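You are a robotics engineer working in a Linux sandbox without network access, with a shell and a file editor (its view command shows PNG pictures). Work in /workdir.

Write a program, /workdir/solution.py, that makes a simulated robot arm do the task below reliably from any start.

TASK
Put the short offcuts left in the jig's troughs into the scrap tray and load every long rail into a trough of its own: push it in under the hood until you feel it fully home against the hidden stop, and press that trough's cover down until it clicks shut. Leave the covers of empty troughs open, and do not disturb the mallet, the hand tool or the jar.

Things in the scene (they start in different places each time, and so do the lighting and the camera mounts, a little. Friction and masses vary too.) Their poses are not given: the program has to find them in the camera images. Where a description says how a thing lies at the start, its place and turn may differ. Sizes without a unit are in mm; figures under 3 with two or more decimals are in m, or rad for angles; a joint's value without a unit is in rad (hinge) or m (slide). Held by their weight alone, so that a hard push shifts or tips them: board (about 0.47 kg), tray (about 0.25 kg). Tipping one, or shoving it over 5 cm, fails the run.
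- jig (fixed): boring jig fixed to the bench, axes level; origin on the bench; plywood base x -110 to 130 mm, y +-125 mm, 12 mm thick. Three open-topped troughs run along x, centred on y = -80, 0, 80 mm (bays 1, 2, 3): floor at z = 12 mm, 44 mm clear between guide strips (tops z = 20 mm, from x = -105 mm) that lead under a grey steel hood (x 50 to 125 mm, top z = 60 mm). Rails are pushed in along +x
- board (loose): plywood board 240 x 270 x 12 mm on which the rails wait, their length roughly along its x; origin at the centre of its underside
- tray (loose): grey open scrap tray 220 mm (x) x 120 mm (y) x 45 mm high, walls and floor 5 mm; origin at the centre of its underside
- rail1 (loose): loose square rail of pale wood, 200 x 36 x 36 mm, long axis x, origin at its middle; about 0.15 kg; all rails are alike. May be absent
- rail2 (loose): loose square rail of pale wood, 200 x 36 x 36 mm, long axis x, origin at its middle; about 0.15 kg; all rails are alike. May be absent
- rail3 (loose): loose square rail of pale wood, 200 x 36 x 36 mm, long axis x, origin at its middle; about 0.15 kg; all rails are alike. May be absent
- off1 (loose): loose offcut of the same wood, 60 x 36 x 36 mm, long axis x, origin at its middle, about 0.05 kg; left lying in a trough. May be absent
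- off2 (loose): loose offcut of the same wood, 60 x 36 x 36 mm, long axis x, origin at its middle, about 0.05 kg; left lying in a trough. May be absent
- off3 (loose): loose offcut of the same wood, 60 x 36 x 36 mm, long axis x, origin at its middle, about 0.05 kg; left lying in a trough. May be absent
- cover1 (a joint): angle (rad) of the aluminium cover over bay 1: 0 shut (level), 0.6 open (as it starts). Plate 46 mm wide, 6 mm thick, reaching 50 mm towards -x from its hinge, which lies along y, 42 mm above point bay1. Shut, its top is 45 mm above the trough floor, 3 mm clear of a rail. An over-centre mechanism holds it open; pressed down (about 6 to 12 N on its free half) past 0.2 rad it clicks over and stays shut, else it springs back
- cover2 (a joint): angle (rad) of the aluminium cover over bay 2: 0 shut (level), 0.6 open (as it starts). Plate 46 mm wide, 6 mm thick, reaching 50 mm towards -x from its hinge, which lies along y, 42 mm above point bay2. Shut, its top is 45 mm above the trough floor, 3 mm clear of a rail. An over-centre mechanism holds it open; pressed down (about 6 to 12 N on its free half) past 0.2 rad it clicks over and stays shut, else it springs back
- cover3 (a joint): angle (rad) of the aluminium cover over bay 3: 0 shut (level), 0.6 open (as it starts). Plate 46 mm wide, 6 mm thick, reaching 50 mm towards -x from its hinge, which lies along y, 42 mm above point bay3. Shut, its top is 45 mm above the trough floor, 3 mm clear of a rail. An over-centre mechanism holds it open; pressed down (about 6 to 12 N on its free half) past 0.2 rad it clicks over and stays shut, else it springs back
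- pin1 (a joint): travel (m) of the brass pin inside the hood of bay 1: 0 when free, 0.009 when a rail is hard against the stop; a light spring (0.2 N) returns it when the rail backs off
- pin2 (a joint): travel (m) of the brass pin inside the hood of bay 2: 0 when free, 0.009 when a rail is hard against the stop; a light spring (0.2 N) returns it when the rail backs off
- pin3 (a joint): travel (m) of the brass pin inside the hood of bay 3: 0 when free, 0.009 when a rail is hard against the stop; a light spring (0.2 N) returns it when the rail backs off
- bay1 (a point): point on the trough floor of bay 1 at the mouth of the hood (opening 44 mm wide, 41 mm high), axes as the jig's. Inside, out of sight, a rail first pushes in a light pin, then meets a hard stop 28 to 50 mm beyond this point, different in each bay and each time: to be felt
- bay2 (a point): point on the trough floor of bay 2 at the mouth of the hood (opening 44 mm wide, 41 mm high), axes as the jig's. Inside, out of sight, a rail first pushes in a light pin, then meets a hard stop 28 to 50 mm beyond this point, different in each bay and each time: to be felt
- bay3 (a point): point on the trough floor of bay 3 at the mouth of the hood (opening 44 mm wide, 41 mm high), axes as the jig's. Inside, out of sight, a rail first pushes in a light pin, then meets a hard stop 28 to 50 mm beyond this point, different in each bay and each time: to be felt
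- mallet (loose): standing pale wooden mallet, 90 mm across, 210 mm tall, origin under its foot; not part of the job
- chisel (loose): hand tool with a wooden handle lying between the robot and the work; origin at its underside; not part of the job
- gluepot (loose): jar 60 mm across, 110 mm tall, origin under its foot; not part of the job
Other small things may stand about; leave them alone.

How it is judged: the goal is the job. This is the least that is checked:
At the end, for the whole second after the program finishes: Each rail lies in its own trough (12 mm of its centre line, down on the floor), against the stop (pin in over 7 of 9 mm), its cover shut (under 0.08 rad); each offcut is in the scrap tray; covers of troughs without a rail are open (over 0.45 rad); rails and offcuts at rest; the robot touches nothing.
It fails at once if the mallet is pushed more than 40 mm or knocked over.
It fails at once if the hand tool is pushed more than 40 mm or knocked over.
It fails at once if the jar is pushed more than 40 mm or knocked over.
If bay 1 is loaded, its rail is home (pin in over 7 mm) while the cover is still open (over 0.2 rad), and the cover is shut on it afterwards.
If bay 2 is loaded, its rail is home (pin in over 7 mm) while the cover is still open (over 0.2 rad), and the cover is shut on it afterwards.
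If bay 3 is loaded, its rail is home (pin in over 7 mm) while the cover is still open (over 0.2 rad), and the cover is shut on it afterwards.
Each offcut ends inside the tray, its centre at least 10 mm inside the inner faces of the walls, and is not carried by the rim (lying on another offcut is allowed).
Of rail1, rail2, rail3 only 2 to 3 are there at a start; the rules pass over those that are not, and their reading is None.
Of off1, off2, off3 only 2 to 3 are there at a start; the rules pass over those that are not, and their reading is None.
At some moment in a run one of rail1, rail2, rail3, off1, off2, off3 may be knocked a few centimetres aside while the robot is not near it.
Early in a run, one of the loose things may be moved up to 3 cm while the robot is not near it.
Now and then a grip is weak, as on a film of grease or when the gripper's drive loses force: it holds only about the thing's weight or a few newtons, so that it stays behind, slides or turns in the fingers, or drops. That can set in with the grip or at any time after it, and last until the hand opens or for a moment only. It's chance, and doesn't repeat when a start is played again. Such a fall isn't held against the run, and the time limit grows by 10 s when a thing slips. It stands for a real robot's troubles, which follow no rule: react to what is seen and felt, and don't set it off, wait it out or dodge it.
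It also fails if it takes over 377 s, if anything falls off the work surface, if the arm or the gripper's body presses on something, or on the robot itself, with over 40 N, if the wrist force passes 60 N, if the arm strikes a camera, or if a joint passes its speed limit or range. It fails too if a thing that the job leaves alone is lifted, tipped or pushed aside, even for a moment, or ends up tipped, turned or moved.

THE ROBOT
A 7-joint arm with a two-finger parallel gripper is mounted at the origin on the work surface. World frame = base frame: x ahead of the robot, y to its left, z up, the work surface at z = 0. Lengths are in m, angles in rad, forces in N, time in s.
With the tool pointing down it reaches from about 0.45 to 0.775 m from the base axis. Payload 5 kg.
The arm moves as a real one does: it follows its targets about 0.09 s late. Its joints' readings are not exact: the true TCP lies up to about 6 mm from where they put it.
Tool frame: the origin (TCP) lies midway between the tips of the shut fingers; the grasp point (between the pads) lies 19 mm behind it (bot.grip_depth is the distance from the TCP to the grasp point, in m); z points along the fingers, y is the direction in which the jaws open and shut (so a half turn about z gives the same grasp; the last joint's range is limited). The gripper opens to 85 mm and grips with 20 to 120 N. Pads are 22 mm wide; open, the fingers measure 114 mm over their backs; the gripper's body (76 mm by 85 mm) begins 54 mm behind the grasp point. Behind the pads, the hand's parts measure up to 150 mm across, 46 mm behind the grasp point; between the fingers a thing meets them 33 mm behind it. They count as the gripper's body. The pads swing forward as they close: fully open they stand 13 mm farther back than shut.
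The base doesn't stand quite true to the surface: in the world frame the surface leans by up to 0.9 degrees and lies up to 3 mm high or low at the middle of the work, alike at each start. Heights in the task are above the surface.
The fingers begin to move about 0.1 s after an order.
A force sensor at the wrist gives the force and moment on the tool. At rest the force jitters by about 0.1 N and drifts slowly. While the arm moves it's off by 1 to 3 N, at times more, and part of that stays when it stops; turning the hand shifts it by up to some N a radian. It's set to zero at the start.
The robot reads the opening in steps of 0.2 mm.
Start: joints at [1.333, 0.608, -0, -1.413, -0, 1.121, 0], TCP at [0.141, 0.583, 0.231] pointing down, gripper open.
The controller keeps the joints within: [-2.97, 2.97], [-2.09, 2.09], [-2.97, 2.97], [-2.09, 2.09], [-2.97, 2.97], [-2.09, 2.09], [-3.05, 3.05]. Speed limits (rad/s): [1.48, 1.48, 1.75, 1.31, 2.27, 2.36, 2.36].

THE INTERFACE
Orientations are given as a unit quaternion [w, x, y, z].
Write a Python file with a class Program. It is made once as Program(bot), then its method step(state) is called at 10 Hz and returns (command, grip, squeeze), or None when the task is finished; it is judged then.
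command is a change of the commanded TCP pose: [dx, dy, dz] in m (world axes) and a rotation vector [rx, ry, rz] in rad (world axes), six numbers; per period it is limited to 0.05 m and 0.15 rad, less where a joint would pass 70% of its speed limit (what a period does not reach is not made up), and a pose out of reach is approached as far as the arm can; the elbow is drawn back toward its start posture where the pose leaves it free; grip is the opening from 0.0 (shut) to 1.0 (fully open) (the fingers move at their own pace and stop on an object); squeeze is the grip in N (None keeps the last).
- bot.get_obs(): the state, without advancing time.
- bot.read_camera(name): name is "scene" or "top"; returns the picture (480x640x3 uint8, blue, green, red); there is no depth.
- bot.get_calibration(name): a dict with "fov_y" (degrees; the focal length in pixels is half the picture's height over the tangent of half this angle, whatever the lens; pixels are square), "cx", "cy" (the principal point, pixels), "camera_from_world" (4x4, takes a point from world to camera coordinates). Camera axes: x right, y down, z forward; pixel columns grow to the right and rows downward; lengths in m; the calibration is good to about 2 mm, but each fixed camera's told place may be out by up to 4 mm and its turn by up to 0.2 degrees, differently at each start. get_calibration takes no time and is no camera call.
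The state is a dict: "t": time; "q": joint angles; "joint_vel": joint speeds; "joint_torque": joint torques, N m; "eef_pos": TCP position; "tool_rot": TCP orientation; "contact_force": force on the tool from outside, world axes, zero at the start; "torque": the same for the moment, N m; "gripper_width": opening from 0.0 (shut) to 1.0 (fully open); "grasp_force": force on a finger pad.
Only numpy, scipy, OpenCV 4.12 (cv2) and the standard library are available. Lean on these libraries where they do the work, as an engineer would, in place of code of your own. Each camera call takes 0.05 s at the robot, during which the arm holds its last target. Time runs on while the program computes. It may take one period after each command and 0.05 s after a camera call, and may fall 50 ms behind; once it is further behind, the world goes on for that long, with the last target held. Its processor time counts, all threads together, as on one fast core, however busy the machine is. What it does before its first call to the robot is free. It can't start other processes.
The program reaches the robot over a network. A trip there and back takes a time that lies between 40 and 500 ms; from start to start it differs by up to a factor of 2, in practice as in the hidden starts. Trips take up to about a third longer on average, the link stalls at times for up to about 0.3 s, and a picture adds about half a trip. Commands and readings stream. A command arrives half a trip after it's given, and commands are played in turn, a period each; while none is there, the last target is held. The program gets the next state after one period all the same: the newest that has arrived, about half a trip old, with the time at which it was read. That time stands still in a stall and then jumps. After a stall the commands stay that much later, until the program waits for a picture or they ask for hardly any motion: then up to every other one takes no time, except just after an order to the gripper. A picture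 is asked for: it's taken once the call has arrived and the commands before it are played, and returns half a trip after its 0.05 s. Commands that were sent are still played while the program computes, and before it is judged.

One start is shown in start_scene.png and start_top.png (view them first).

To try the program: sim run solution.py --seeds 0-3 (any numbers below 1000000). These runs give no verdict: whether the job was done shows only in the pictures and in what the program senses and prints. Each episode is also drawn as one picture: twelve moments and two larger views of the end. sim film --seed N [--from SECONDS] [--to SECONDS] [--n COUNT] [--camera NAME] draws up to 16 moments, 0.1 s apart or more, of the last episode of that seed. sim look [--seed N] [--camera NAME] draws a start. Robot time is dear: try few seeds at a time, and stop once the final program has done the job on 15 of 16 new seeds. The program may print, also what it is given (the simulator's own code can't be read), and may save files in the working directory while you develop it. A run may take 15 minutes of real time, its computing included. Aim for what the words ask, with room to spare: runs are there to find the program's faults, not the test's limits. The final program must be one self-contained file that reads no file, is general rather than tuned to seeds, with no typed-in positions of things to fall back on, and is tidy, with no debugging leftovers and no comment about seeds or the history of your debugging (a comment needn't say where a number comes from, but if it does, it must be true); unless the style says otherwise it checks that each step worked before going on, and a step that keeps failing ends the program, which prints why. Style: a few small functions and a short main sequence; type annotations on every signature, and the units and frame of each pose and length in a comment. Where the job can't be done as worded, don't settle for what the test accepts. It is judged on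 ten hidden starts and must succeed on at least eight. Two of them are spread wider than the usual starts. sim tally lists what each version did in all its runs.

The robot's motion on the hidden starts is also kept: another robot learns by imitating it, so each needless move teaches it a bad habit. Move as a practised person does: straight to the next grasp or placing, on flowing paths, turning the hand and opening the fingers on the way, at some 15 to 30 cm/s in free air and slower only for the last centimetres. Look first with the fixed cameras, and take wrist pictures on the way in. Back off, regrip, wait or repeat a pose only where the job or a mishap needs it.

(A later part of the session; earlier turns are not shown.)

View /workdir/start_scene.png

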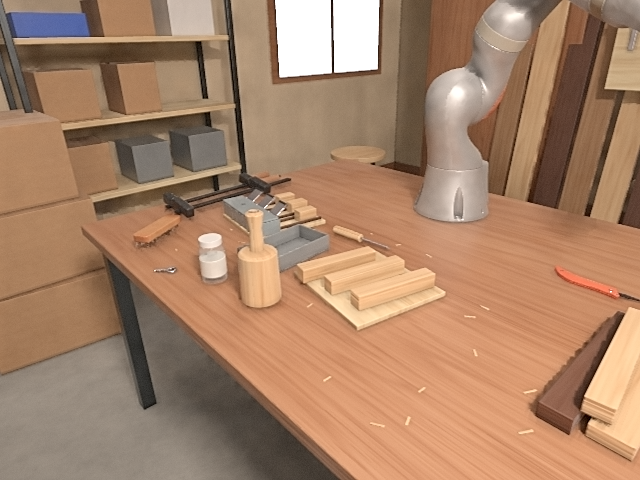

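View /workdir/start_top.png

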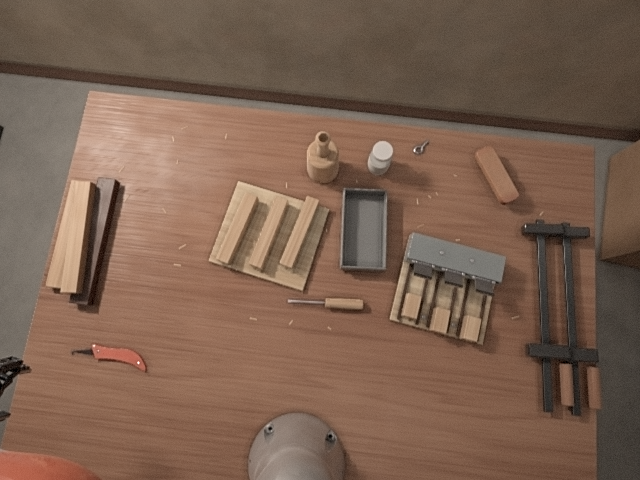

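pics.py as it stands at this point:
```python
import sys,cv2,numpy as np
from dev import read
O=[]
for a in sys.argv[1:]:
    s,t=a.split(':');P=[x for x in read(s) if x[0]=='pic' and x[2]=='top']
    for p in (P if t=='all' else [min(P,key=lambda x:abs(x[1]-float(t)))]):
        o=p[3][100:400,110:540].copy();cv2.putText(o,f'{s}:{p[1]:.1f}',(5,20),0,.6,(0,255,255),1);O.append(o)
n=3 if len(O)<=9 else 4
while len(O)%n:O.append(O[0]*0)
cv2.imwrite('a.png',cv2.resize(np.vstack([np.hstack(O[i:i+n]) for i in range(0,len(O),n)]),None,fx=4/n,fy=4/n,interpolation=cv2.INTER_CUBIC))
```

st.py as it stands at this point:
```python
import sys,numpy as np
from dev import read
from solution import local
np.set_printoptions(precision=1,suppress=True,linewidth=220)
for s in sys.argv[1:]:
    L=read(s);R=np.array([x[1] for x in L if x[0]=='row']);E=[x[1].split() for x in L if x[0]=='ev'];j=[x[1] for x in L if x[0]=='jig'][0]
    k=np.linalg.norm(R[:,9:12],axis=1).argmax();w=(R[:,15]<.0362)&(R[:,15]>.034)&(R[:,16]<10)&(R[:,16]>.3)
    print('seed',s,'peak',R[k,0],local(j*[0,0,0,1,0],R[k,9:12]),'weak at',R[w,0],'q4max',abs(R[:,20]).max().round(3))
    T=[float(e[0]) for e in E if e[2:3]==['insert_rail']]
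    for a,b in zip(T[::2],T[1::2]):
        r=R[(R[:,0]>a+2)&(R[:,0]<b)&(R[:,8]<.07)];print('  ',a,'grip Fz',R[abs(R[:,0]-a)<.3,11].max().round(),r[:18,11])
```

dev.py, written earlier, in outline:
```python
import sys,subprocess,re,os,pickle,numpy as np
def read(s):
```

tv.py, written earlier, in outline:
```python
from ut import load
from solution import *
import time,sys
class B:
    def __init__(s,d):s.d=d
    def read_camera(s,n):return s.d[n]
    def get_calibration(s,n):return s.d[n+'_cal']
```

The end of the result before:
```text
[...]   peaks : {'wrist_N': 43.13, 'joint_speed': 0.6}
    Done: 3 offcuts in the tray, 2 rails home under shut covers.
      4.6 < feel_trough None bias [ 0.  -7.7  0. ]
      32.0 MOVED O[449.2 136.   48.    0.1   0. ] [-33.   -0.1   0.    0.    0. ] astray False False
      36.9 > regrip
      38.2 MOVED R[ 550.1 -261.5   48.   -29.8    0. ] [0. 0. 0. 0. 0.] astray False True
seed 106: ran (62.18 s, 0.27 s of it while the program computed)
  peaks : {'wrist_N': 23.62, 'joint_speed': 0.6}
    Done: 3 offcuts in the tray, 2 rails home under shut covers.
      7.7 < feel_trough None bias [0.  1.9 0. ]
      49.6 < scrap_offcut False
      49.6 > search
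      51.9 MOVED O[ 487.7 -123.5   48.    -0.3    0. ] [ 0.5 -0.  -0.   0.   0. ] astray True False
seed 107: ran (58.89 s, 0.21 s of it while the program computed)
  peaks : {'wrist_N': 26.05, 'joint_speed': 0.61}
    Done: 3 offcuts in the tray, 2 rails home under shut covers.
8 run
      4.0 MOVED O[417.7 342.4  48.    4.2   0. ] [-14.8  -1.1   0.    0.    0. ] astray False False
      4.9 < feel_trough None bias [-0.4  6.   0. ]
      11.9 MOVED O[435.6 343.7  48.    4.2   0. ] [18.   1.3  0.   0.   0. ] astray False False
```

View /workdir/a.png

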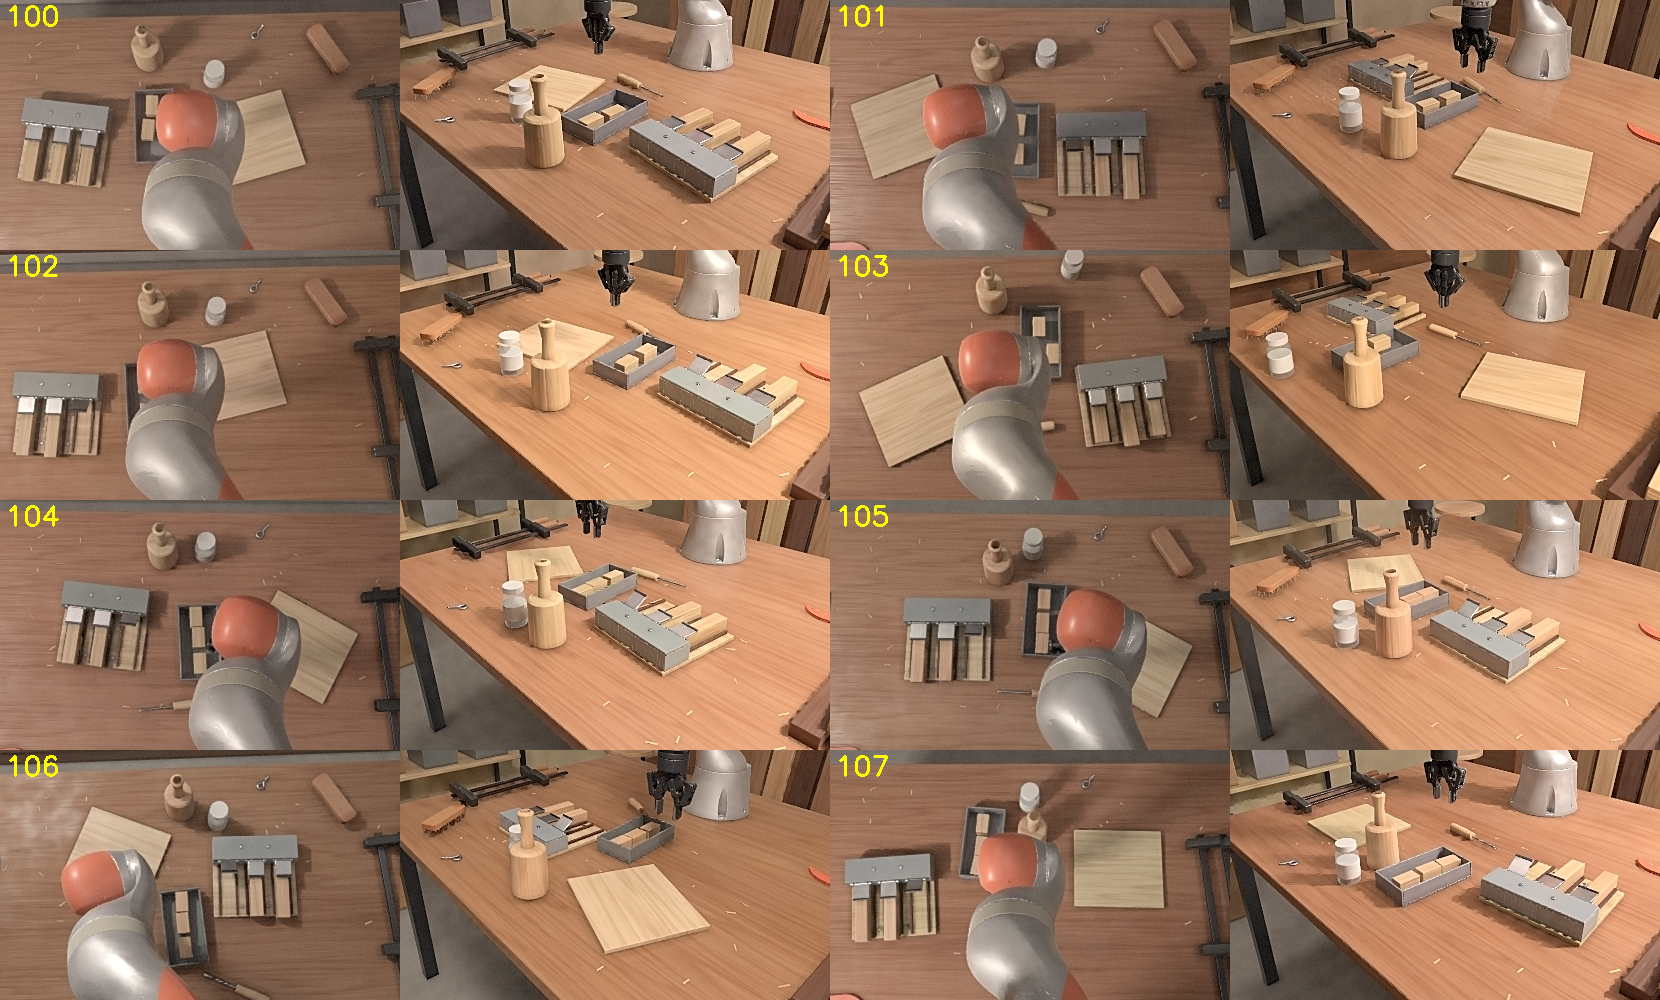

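```bash
cd /workdir; python3 pics.py 101:30 101:33 101:47 102:3.9 102:8.2 107:4; python3 st.py 100 101 103 104 105; python3 - <<'E'
from dev import *
for s in range(100,108):
    L=read(s);R=np.array([x[1] for x in L if x[0]=='row']);E=[x[1].split() for x in L if x[0]=='ev']
    print(s,[e[-1] for e in E if e[1:3]==['<','push_home']],[ (float(e[0]),' '.join(f'{r[15]*1e3:.1f}/{r[16]:.0f}' for r in R[R[:,0]>float(e[0])-.06][[-6,0,3,4,5,6,15]])) for e in E if e[1:3]==['>','insert_rail']])
E
```

View /workdir/a.png

```text
seed 100 peak 25.1417 [-31.8  -3.   23.2] weak at [31.3 31.4 31.5 31.6 31.7] q4max 2.033
   11.0 grip Fz 2.0 [-1.3 -1.  -0.9  4.4  4.2  4.3  5.7  5.8  5.8  5.6  5.5  5.   5.1  4.7  5.1  0.   0.2  0.4]
   45.1 grip Fz 3.0 [-2.  -2.  -1.7 -2.  -1.3 -1.6 -1.1 -1.4 -1.8 -1.5 -1.8 -1.  -1.4 -2.2 -2.  -1.3 -2.1 -1.2]
   62.9 grip Fz 2.0 [-1.6 -1.8 -1.4 -0.8 -1.3 -2.1 -1.8 -1.8 -2.  -1.9 -1.5 -1.4 -1.8 -1.6 -1.9 -2.  -1.5 -1.6]
seed 101 peak 56.1583 [-29.1  -0.   19.1] weak at [] q4max 2.074
   14.8 grip Fz 2.0 [-1.9 -1.7 -1.7 -1.6 -1.8 -1.2 -1.6 -1.5 -1.  -1.  -1.8 -1.7 -1.9 -1.3 -1.5 -1.9 -2.1 -1.6]
   34.8 grip Fz 2.0 [-1.8 -1.7 -1.8 -1.6 -1.7 -2.  -1.  -0.9 -1.2 -0.8 -1.3 -1.3 -1.  -1.6 -1.3 -1.6 -1.3]
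seed 103 peak 6.4167 [-10.3 -36.7  18. ] weak at [] q4max 2.074
   13.3 grip Fz 2.0 [-1.5 -1.  -1.6 -2.  -1.5 -1.  -1.7 -1.6 -1.7 -1.4 -1.6 -1.5 -1.5 -1.  -0.3 -0.2 -0.1 -0. ]
   38.0 grip Fz 8.0 [-2.  -2.1 -2.  -2.  -1.4 -1.8 -1.9 -1.8 -2.1 -1.6 -1.8 -1.6 -1.5 -2.4 -1.8 -1.7 -2.1]
   54.4 grip Fz 2.0 [-1.7 -1.4 -1.8 -1.4 -2.1 -1.6 -1.9 -1.7 -1.3 -1.4 -1.9 -1.7 -1.5 -2.1 -1.9 -1.7 -1.2]
seed 104 peak 26.5167 [-30.5  -3.2  21.1] weak at [54.7 54.8 55.  55.  55.1 55.2 55.3 55.4 55.5 55.6 55.7 55.8 55.9 55.9 56.1 56.2] q4max 1.92
   12.5 grip Fz 2.0 [-1.   1.7  5.9  5.2  5.5  5.3  6.7  4.3  4.1  4.2  2.8  3.6  3.5  3.3  3.4  0.  -0.   0.2]
   39.4 grip Fz 2.0 [-2.  -1.5 -1.4 -1.2 -1.8 -1.9 -1.4 -1.7 -1.5 -1.5 -1.6 -1.3 -1.6 -1.9 -1.2 -1.9 -1.8]
seed 105 peak 4.4833 [ -3.2 -32.9  28.3] weak at [] q4max 1.943
   11.7 grip Fz 4.0 [-2.4 -1.6 -1.9 -2.1 -1.5 -1.7 -2.  -1.3 -1.6 -1.9 -1.9 -1.3 -1.8 -1.8 -1.8 -1.9 -2.1 -1.7]
   32.4 grip Fz 12.0 [-1.3 -0.7  4.9  5.8  4.6  5.3  4.   3.5  4.4  4.4  4.8  4.3  4.1  4.4  4.6 -0.1 -0.   0.5]
100 ['90', '92', '90'] [(11.0, '0.0/0 35.5/21 35.1/34 35.1/34 34.9/43 34.9/43 34.9/43'), (45.1, '0.0/0 35.5/20 35.1/40 35.1/40 35.1/40 35.1/40 35.1/40'), (62.9, '0.0/0 35.5/21 35.1/40 35.1/40 35.1/40 35.1/40 35.1/40')]
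101 ['72', '88', '77'] [(14.8, '47.9/0 35.5/21 35.1/40 35.1/40 35.1/40 35.1/40 35.1/40'), (34.8, '47.9/0 35.7/20 35.1/40 35.1/40 35.1/40 35.1/40 35.1/40')]
102 ['84', '85'] [(12.2, '0.0/0 35.5/20 35.1/40 35.1/40 35.1/40 35.1/40 35.1/40'), (33.7, '0.0/0 35.5/21 35.1/40 35.1/40 35.1/40 35.1/40 35.1/40')]
103 ['96', '77', '97'] [(13.3, '0.0/0 35.5/20 35.1/40 35.1/40 35.1/40 35.1/40 35.1/40'), (38.0, '0.0/0 35.5/20 35.1/40 35.1/40 35.1/40 35.1/40 35.1/40'), (54.4, '0.0/0 35.7/20 35.1/40 35.1/40 35.1/40 35.1/40 35.1/40')]
104 ['84', '86'] [(12.5, '47.9/0 35.5/21 35.1/40 35.1/40 35.1/40 35.1/40 35.1/40'), (39.4, '47.9/0 35.5/21 35.1/40 35.1/40 35.1/40 35.1/40 35.1/40')]
105 ['79', '81'] [(11.7, '47.9/0 35.5/20 35.1/40 35.1/40 35.1/40 35.1/40 35.1/40'), (32.4, '47.9/0 35.7/20 35.3/40 35.3/40 35.3/40 35.3/40 35.3/40')]
106 ['78', '83'] [(14.7, '47.9/0 35.5/21 35.1/40 35.1/40 35.1/40 35.1/40 35.1/40'), (35.0, '47.9/0 35.5/21 35.1/40 35.1/40 35.1/40 35.1/40 35.1/40')]
107 ['81', '78'] [(12.5, '47.9/0 35.7/20 35.1/40 35.1/40 35.1/40 35.1/40 35.1/40'), (36.0, '47.9/0 35.5/21 35.1/40 35.1/40 35.1/40 35.1/40 35.1/40')]
```

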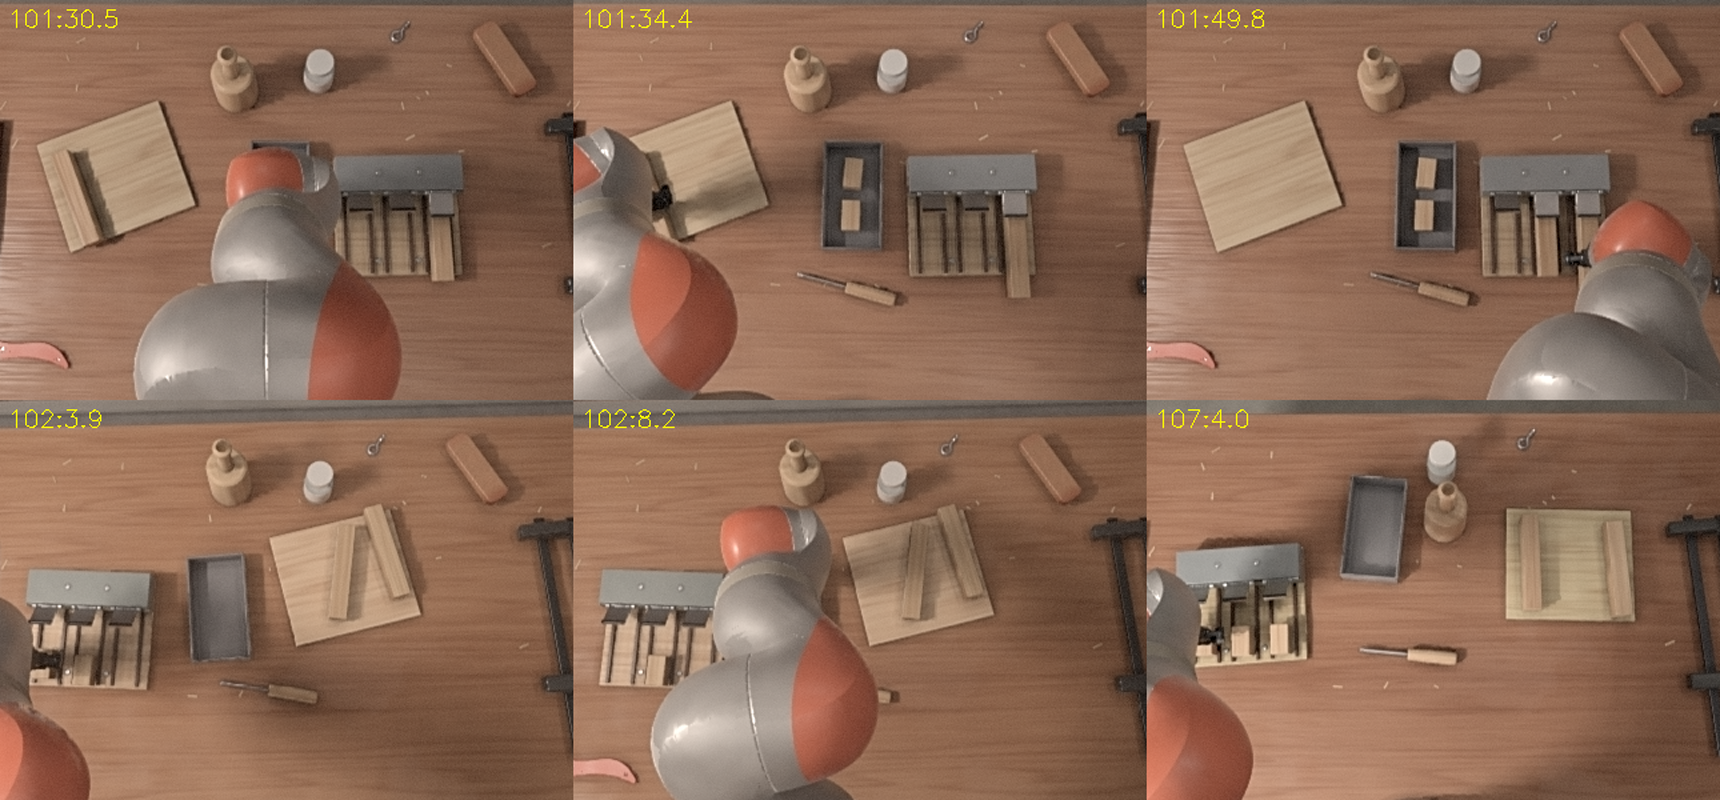

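```bash
cd /workdir; python3 - <<'E'
from tv import *
from dev import read
np.set_printoptions(precision=1)
for s in (7,8,9,11,12,14,16,17,18,19,20,21,22,23,*range(100,108)):
    L=read(s);P=[x for x in L if x[0]=='pic'];j=[x[1] for x in L if x[0]=='jig'][0];R=np.array([x[1] for x in L if x[0]=='row']);E=[x[1].split() for x in L if x[0]=='ev'];z=j*[0,0,0,1,0]
    T=[float(e[0]) for e in E if e[2:3]==['push_home']];c=[]
    for a,b in zip(T[::2],T[1::2]):
        r=R[(R[:,0]>a-.5)&(R[:,0]<b-1.)];c.append(local(z,r[:,9:12])[:,1:].mean(0))
    t=[float(e[0]) for e in E if e[1:3]==['>','regrip']];o=''
    if t:
        r=R[(R[:,0]>t[0]-1.3)&(R[:,0]<t[0])];o=np.c_[local(z,r[:,9:12]),local(z,r[:,12:15])*10][::3]
    print(s,j[1]>0,[' '.join(e[5:]) for e in E if 'bias' in e],*c,o)
E
python3 dev.py rows 104 4.2 5.5; python3 dev.py rows 105 4.0 5.3; python3 dev.py rows 100 4.0 5.3;  python3 dev.py rows 104 15.6 17;  python3 pics.py 100:10.6 104:12 105:32 100:17 104:19 105:38
```

View /workdir/a.png

```text
7 False ['[0.1 1.2 0. ]'] [-0.4 -1.5] [-0.5 -1.5] [-0.6 -1.5] 
8 True ['[-0.2 2.2 0. ]'] [ 1.2 -0.7] [ 0.9 -0.1] [ 0.7 -1.4] 
9 False ['[ 0. -0.2 0. ]'] [-0.4 -1.7] [-0.4 -2. ] [-0.4 -2.2] 
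11 True ['[0.1 0.4 0. ]'] [ 0.  -0.1] [ 0.1 -0.2] [ 0. -1.] 
12 False ['[-0.3 -3.3 0. ]'] [-2.8 -1.4] [ 0.2 -1.3] [ 0.1 -1.8] 
14 False ['[ 0.5 -4.3 0. ]'] [ 0.2 -0.4] [ 0.1 -1.5] [ 0.1 -1.3] [[ 0.2  0.1 -1.5  0.  -1.9  0.1]
 [ 0.   0.9 -0.5 -0.1 -2.1 -0. ]
 [-1.3  0.4  2.3  0.2 -2.5 -0.1]
 [-1.5  0.2  3.3  0.1 -3.3  0. ]
 [ 0.7  0.3  0.1 -0.  -3.9 -0.2]]
16 False ['[0.1 2.1 0. ]'] [0.1 3.5] [ 0.2 -1.6] [[-0.9  0.2 -1.8  0.1 -1.4 -0.3]
 [-0.3 -0.4 -1.4 -0.1 -1.8  0. ]
 [-2.3 -0.2  4.2 -0.  -2.1 -0.2]
 [-3.2  0.3  5.6  0.2 -2.  -0.3]
 [-3.   0.5  3.6  0.1 -1.8 -0.3]]
17 True ['[-0.3 -6.3 0. ]'] [-0.  9.] [ 0.2 -1.2] [ 0.  -0.6] 
18 False ['[-0.2 -1.7 0. ]'] [-0.  -1.5] [-0.1 -1.4] [-0.1 -1.3] 
19 False ['[-0.8 -6.1 0. ]'] [0.1 0.8] [ 0.1 -1.7] [ 0.1 -1.4] 
20 False ['[-0. 2.1 0. ]'] [-0.2 -1.5] [-0.2 -1.5] [-0.3 -1.4] 
21 True ['[-0.9 -7.1 0. ]'] [-0.1 -1. ] [-0.2 -1.6] [-0.2 -1.4] 
22 False ['[-0.1 1.2 0. ]'] [-0.  -1.5] [ 0.1 -1.7] 
23 True ['[0.3 2.3 0. ]'] [-0.6  0.1] [-0.6 -0.1] [-0.8 -1.4] 
100 True ['[0.9 6.6 0. ]'] [0.4 6. ] [ 0.2 -1.1] [ 0.3 -1.6] [[-0.8  0.8 -1.3  0.2 -2.  -0.2]
 [-3.   0.3  4.4  0.1 -2.4  0. ]
 [-2.8  0.2  5.7 -0.  -2.9 -0. ]
 [-2.5  0.5  5.6  0.1 -2.5  0.1]]
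101 False ['[-0. 0.2 0. ]'] [ 0.2 -1.5] [-0.1 -1.2] [0.  0.5] 
102 True ['[-0.2 -3.5 0. ]'] [ 0.2 -0.8] [ 0.1 -1.3] 
103 False ['[ 1.1 -9.6 0. ]'] [-0.2 -0.3] [-0.1 -1.8] [-0.2 -1.6] 
104 True ['[-0.2 -1.5 0. ]'] [-0.2  3.6] [-0.2 -1.4] [[-0.7 -0.4 -1.7  0.1 -1.9  0. ]
 [-0.7  0.1  1.7  0.1 -1.5 -0.1]
 [-3.   0.2  5.5  0.1 -2.4 -0.1]
 [-2.6 -0.   4.3  0.1 -2.1 -0.1]
 [-2.4  0.2  2.8  0.1 -2.2 -0.1]]
105 True ['[ 0. -7.7 0. ]'] [-0.5 -1.6] [-0.6  0.9] [[-0.  -0.4 -2.5  0.2 -1.7  0.1]
 [-0.4 -0.7 -0.7  0.3 -1.7 -0.2]
 [-0.9 -1.   4.6  0.1 -2.7 -0.2]
 [-0.8 -0.4  3.5  0.1 -2.9 -0.2]
 [-0.9 -0.5  4.8  0.2 -3.1 -0.1]]
106 False ['[0. 1.9 0. ]'] [-0.3 -1.5] [-0.4 -1.3] 
107 True ['[-0.4 6. 0. ]'] [ 0.3 -0.7] [ 0.1 -1.9] 
4.3 < pick [-0.   0.1 -0.5]
4.3 > feel_trough
4.33 [-63.0  80.0  30.0] 0.000 [-62.9  80.0  29.1] F [ 0.1 -0.5  1.6] Ty -0.14 w35.5 21
4.42 [-63.0  80.9  30.0] 0.000 [-62.9  80.1  29.1] F [-0.2  0.0  1.2] Ty -0.06 w35.5 21
4.53 [-63.0  81.8  30.0] 0.000 [-63.0  80.0  29.2] F [-0.6 -0.4 -0.7] Ty -0.00 w35.5 21
4.62 [-63.0  82.7  30.0] 0.000 [-63.0  80.1  29.8] F [-0.4 -0.4 -0.2] Ty 0.01 w35.5 21
4.72 [-63.0  83.6  30.0] 0.000 [-63.0  80.9  30.0] F [-0.4  0.0 -0.8] Ty -0.01 w35.5 21
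4.83 [-63.0  84.5  30.0] 0.000 [-63.0  81.8  30.0] F [-0.2 -0.5 -0.3] Ty -0.00 w35.5 21
4.92 [-63.0  85.3  30.0] 0.000 [-63.0  82.6  30.0] F [-0.6 -0.3 -0.2] Ty -0.00 w35.5 21
5.03 [-63.0  80.0  30.0] 0.000 [-63.1  82.9  29.9] F [ -0.5 -10.1   1.6] Ty -0.00 w35.5 21
5.1 < feel_trough None bias [-0.2 -1.5  0. ]
5.13 [-63.0  80.0  31.2] 0.000 [-63.1  84.6  29.8] F [ -0.5 -18.0   3.3] Ty 0.01 w35.5 22
5.23 [-63.0  80.0  35.9] 0.000 [-63.0  84.1  29.7] F [-0.4 -0.7 -1.0] Ty 0.01 w35.5 21
5.33 [-63.0  80.0  45.7] 0.000 [-63.0  81.0  30.1] F [-0.8 -2.1 -0.9] Ty 0.01 w35.5 21
5.43 [-63.0  80.0  60.3] 0.000 [-63.0  80.0  31.5] F [-0.3 -0.5 -1.4] Ty 0.00 w35.5 21
4.0 look RR--O 
4.4 < pick [ 0.3 -0.3  0.4]
4.4 > feel_trough
4.38 [-54.0  80.0  30.0] 0.000 [-53.9  77.6  29.2] F [ -3.4 -32.7  28.3] Ty 0.78 w35.7 17
4.48 [-54.0  80.0  30.0] 0.000 [-53.9  77.6  29.2] F [ -3.2 -32.9  28.3] Ty 0.76 w35.7 17
4.6 < feel_trough None bias [ 0.  -7.7  0. ]
4.58 [-54.0  80.0  31.2] 0.000 [-53.9  85.4  29.2] F [ -3.3 -31.7  27.6] Ty 0.77 w35.7 17
4.67 [-54.0  80.0  35.9] 0.000 [-53.9  85.4  29.4] F [ -1.3 -29.1  17.5] Ty 0.36 w35.5 18
4.77 [-54.0  80.0  45.7] 0.000 [-54.0  84.6  29.8] F [ 0.5  1.5 -0.2] Ty 0.00 w35.5 20
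4.84 [-54.0  80.0  60.3] 0.000 [-54.0  81.4  30.1] F [ 0.1 -1.9 -0.8] Ty -0.01 w35.5 20
4.95 [-54.0  80.0  77.7] 0.000 [-54.1  80.0  31.7] F [ 0.1 -0.6 -1.7] Ty 0.02 w35.5 20
5.06 [-53.9  79.7  95.5] 0.000 [-54.1  79.9  37.2] F [ 0.3 -0.2 -1.5] Ty 0.01 w35.5 20
5.14 [-53.2  76.4 111.2] 0.000 [-54.1  79.9  45.2] F [ 0.4  0.6 -1.8] Ty -0.02 w35.5 20
5.24 [-51.0  66.0 122.1] 0.000 [-54.0  79.9  59.1] F [ 0.7 -0.7 -1.7] Ty 0.00 w35.5 20
4.0 look RRR-O 
4.5 < pick [-0.   0.6  0.3]
4.5 > feel_trough
4.48 [-81.0   0.0  30.0] 0.000 [-80.7   1.9  29.7] F [-1.7 19.4  6.7] Ty 0.31 w35.5 22
4.58 [-81.0   0.0  30.0] 0.000 [-80.7   1.9  29.7] F [-1.5 19.4  6.7] Ty 0.29 w35.5 22
4.7 < feel_trough None bias [0.9 6.6 0. ]
4.67 [-81.0   0.0  31.2] 0.000 [-80.7  -4.7  29.7] F [-1.6 20.5  3.9] Ty 0.29 w35.5 22
4.77 [-81.0   0.0  35.9] 0.000 [-80.8  -4.8  30.1] F [-0.8 19.0 -3.7] Ty 0.09 w35.5 21
4.87 [-81.0   0.0  45.7] 0.000 [-81.0  -2.6  30.1] F [ 0.0  0.5 -0.3] Ty -0.00 w35.5 21
4.96 [-81.0   0.0  60.3] 0.000 [-81.0  -0.3  30.6] F [-0.8  0.9 -0.7] Ty -0.00 w35.5 21
5.06 [-81.0  -0.0  77.7] 0.000 [-81.1  -0.1  33.2] F [-0.5  0.1 -0.9] Ty -0.00 w35.5 21
5.17 [-80.9  -0.2  95.5] 0.000 [-81.1  -0.1  40.8] F [-0.2  0.6 -1.2] Ty 0.00 w35.5 21
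5.25 [-79.4  -3.4 111.2] 0.000 [-81.1  -0.1  50.6] F [-0.9 -0.3 -1.2] Ty 0.02 w35.5 21
15.64 [-134.0   58.6  134.7] 0.155 [-119.8  -24.0  138.5] F [ 0.1  1.0 -0.8] Ty -0.14 w34.9 48
15.73 [-136.4   72.4  125.9] 0.158 [-124.1    1.2  138.8] F [-1.5 -0.8 -1.0] Ty -0.16 w34.9 48
15.83 [-137.4   78.6  112.1] 0.160 [-128.6   27.9  138.6] F [-0.2  0.6 -0.6] Ty -0.13 w34.9 48
15.94 [-137.1   80.0   96.2] 0.160 [-132.8   52.6  135.5] F [-1.5  2.1  0.6] Ty -0.14 w34.9 48
16.04 [-135.3   80.0   82.7] 0.160 [-135.5   68.4  128.0] F [-1.0  2.9  0.2] Ty -0.15 w34.9 48
16.10 [-131.7   80.0   73.3] 0.160 [-136.5   74.0  121.2] F [-1.1  1.0 -0.9] Ty -0.16 w34.9 48
16.23 [-131.1   80.0   72.9] 0.160 [-137.2   79.5  101.8] F [-0.7  0.3 -1.5] Ty -0.17 w34.9 48
16.35 [-129.2   80.0   71.4] 0.160 [-135.6   80.0   85.5] F [-1.4 -0.6 -1.5] Ty -0.17 w34.9 48
16.44 [-125.5   80.0   68.7] 0.160 [-132.8   79.9   76.3] F [ 0.3  0.1 -3.4] Ty -0.28 w34.9 48
16.52 [-120.5   80.0   65.0] 0.160 [-131.6   79.8   73.3] F [-0.7 -0.4 -1.7] Ty -0.19 w34.9 48
16.62 [-114.8   80.0   60.8] 0.160 [-130.0   80.0   72.0] F [-0.7 -0.4 -1.0] Ty -0.16 w34.9 48
16.74 [-109.5   80.0   56.9] 0.159 [-126.4   80.0   69.4] F [-0.2  0.4 -1.0] Ty -0.17 w34.9 48
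16.84 [-105.1   80.0   53.5] 0.154 [-121.8   80.0   65.9] F [-0.7  0.1  1.7] Ty -0.15 w34.9 48
16.95 [-101.5   80.0   50.9] 0.144 [-115.9   80.2   61.8] F [-1.6 -0.3  5.9] Ty -0.22 w34.9 48
```

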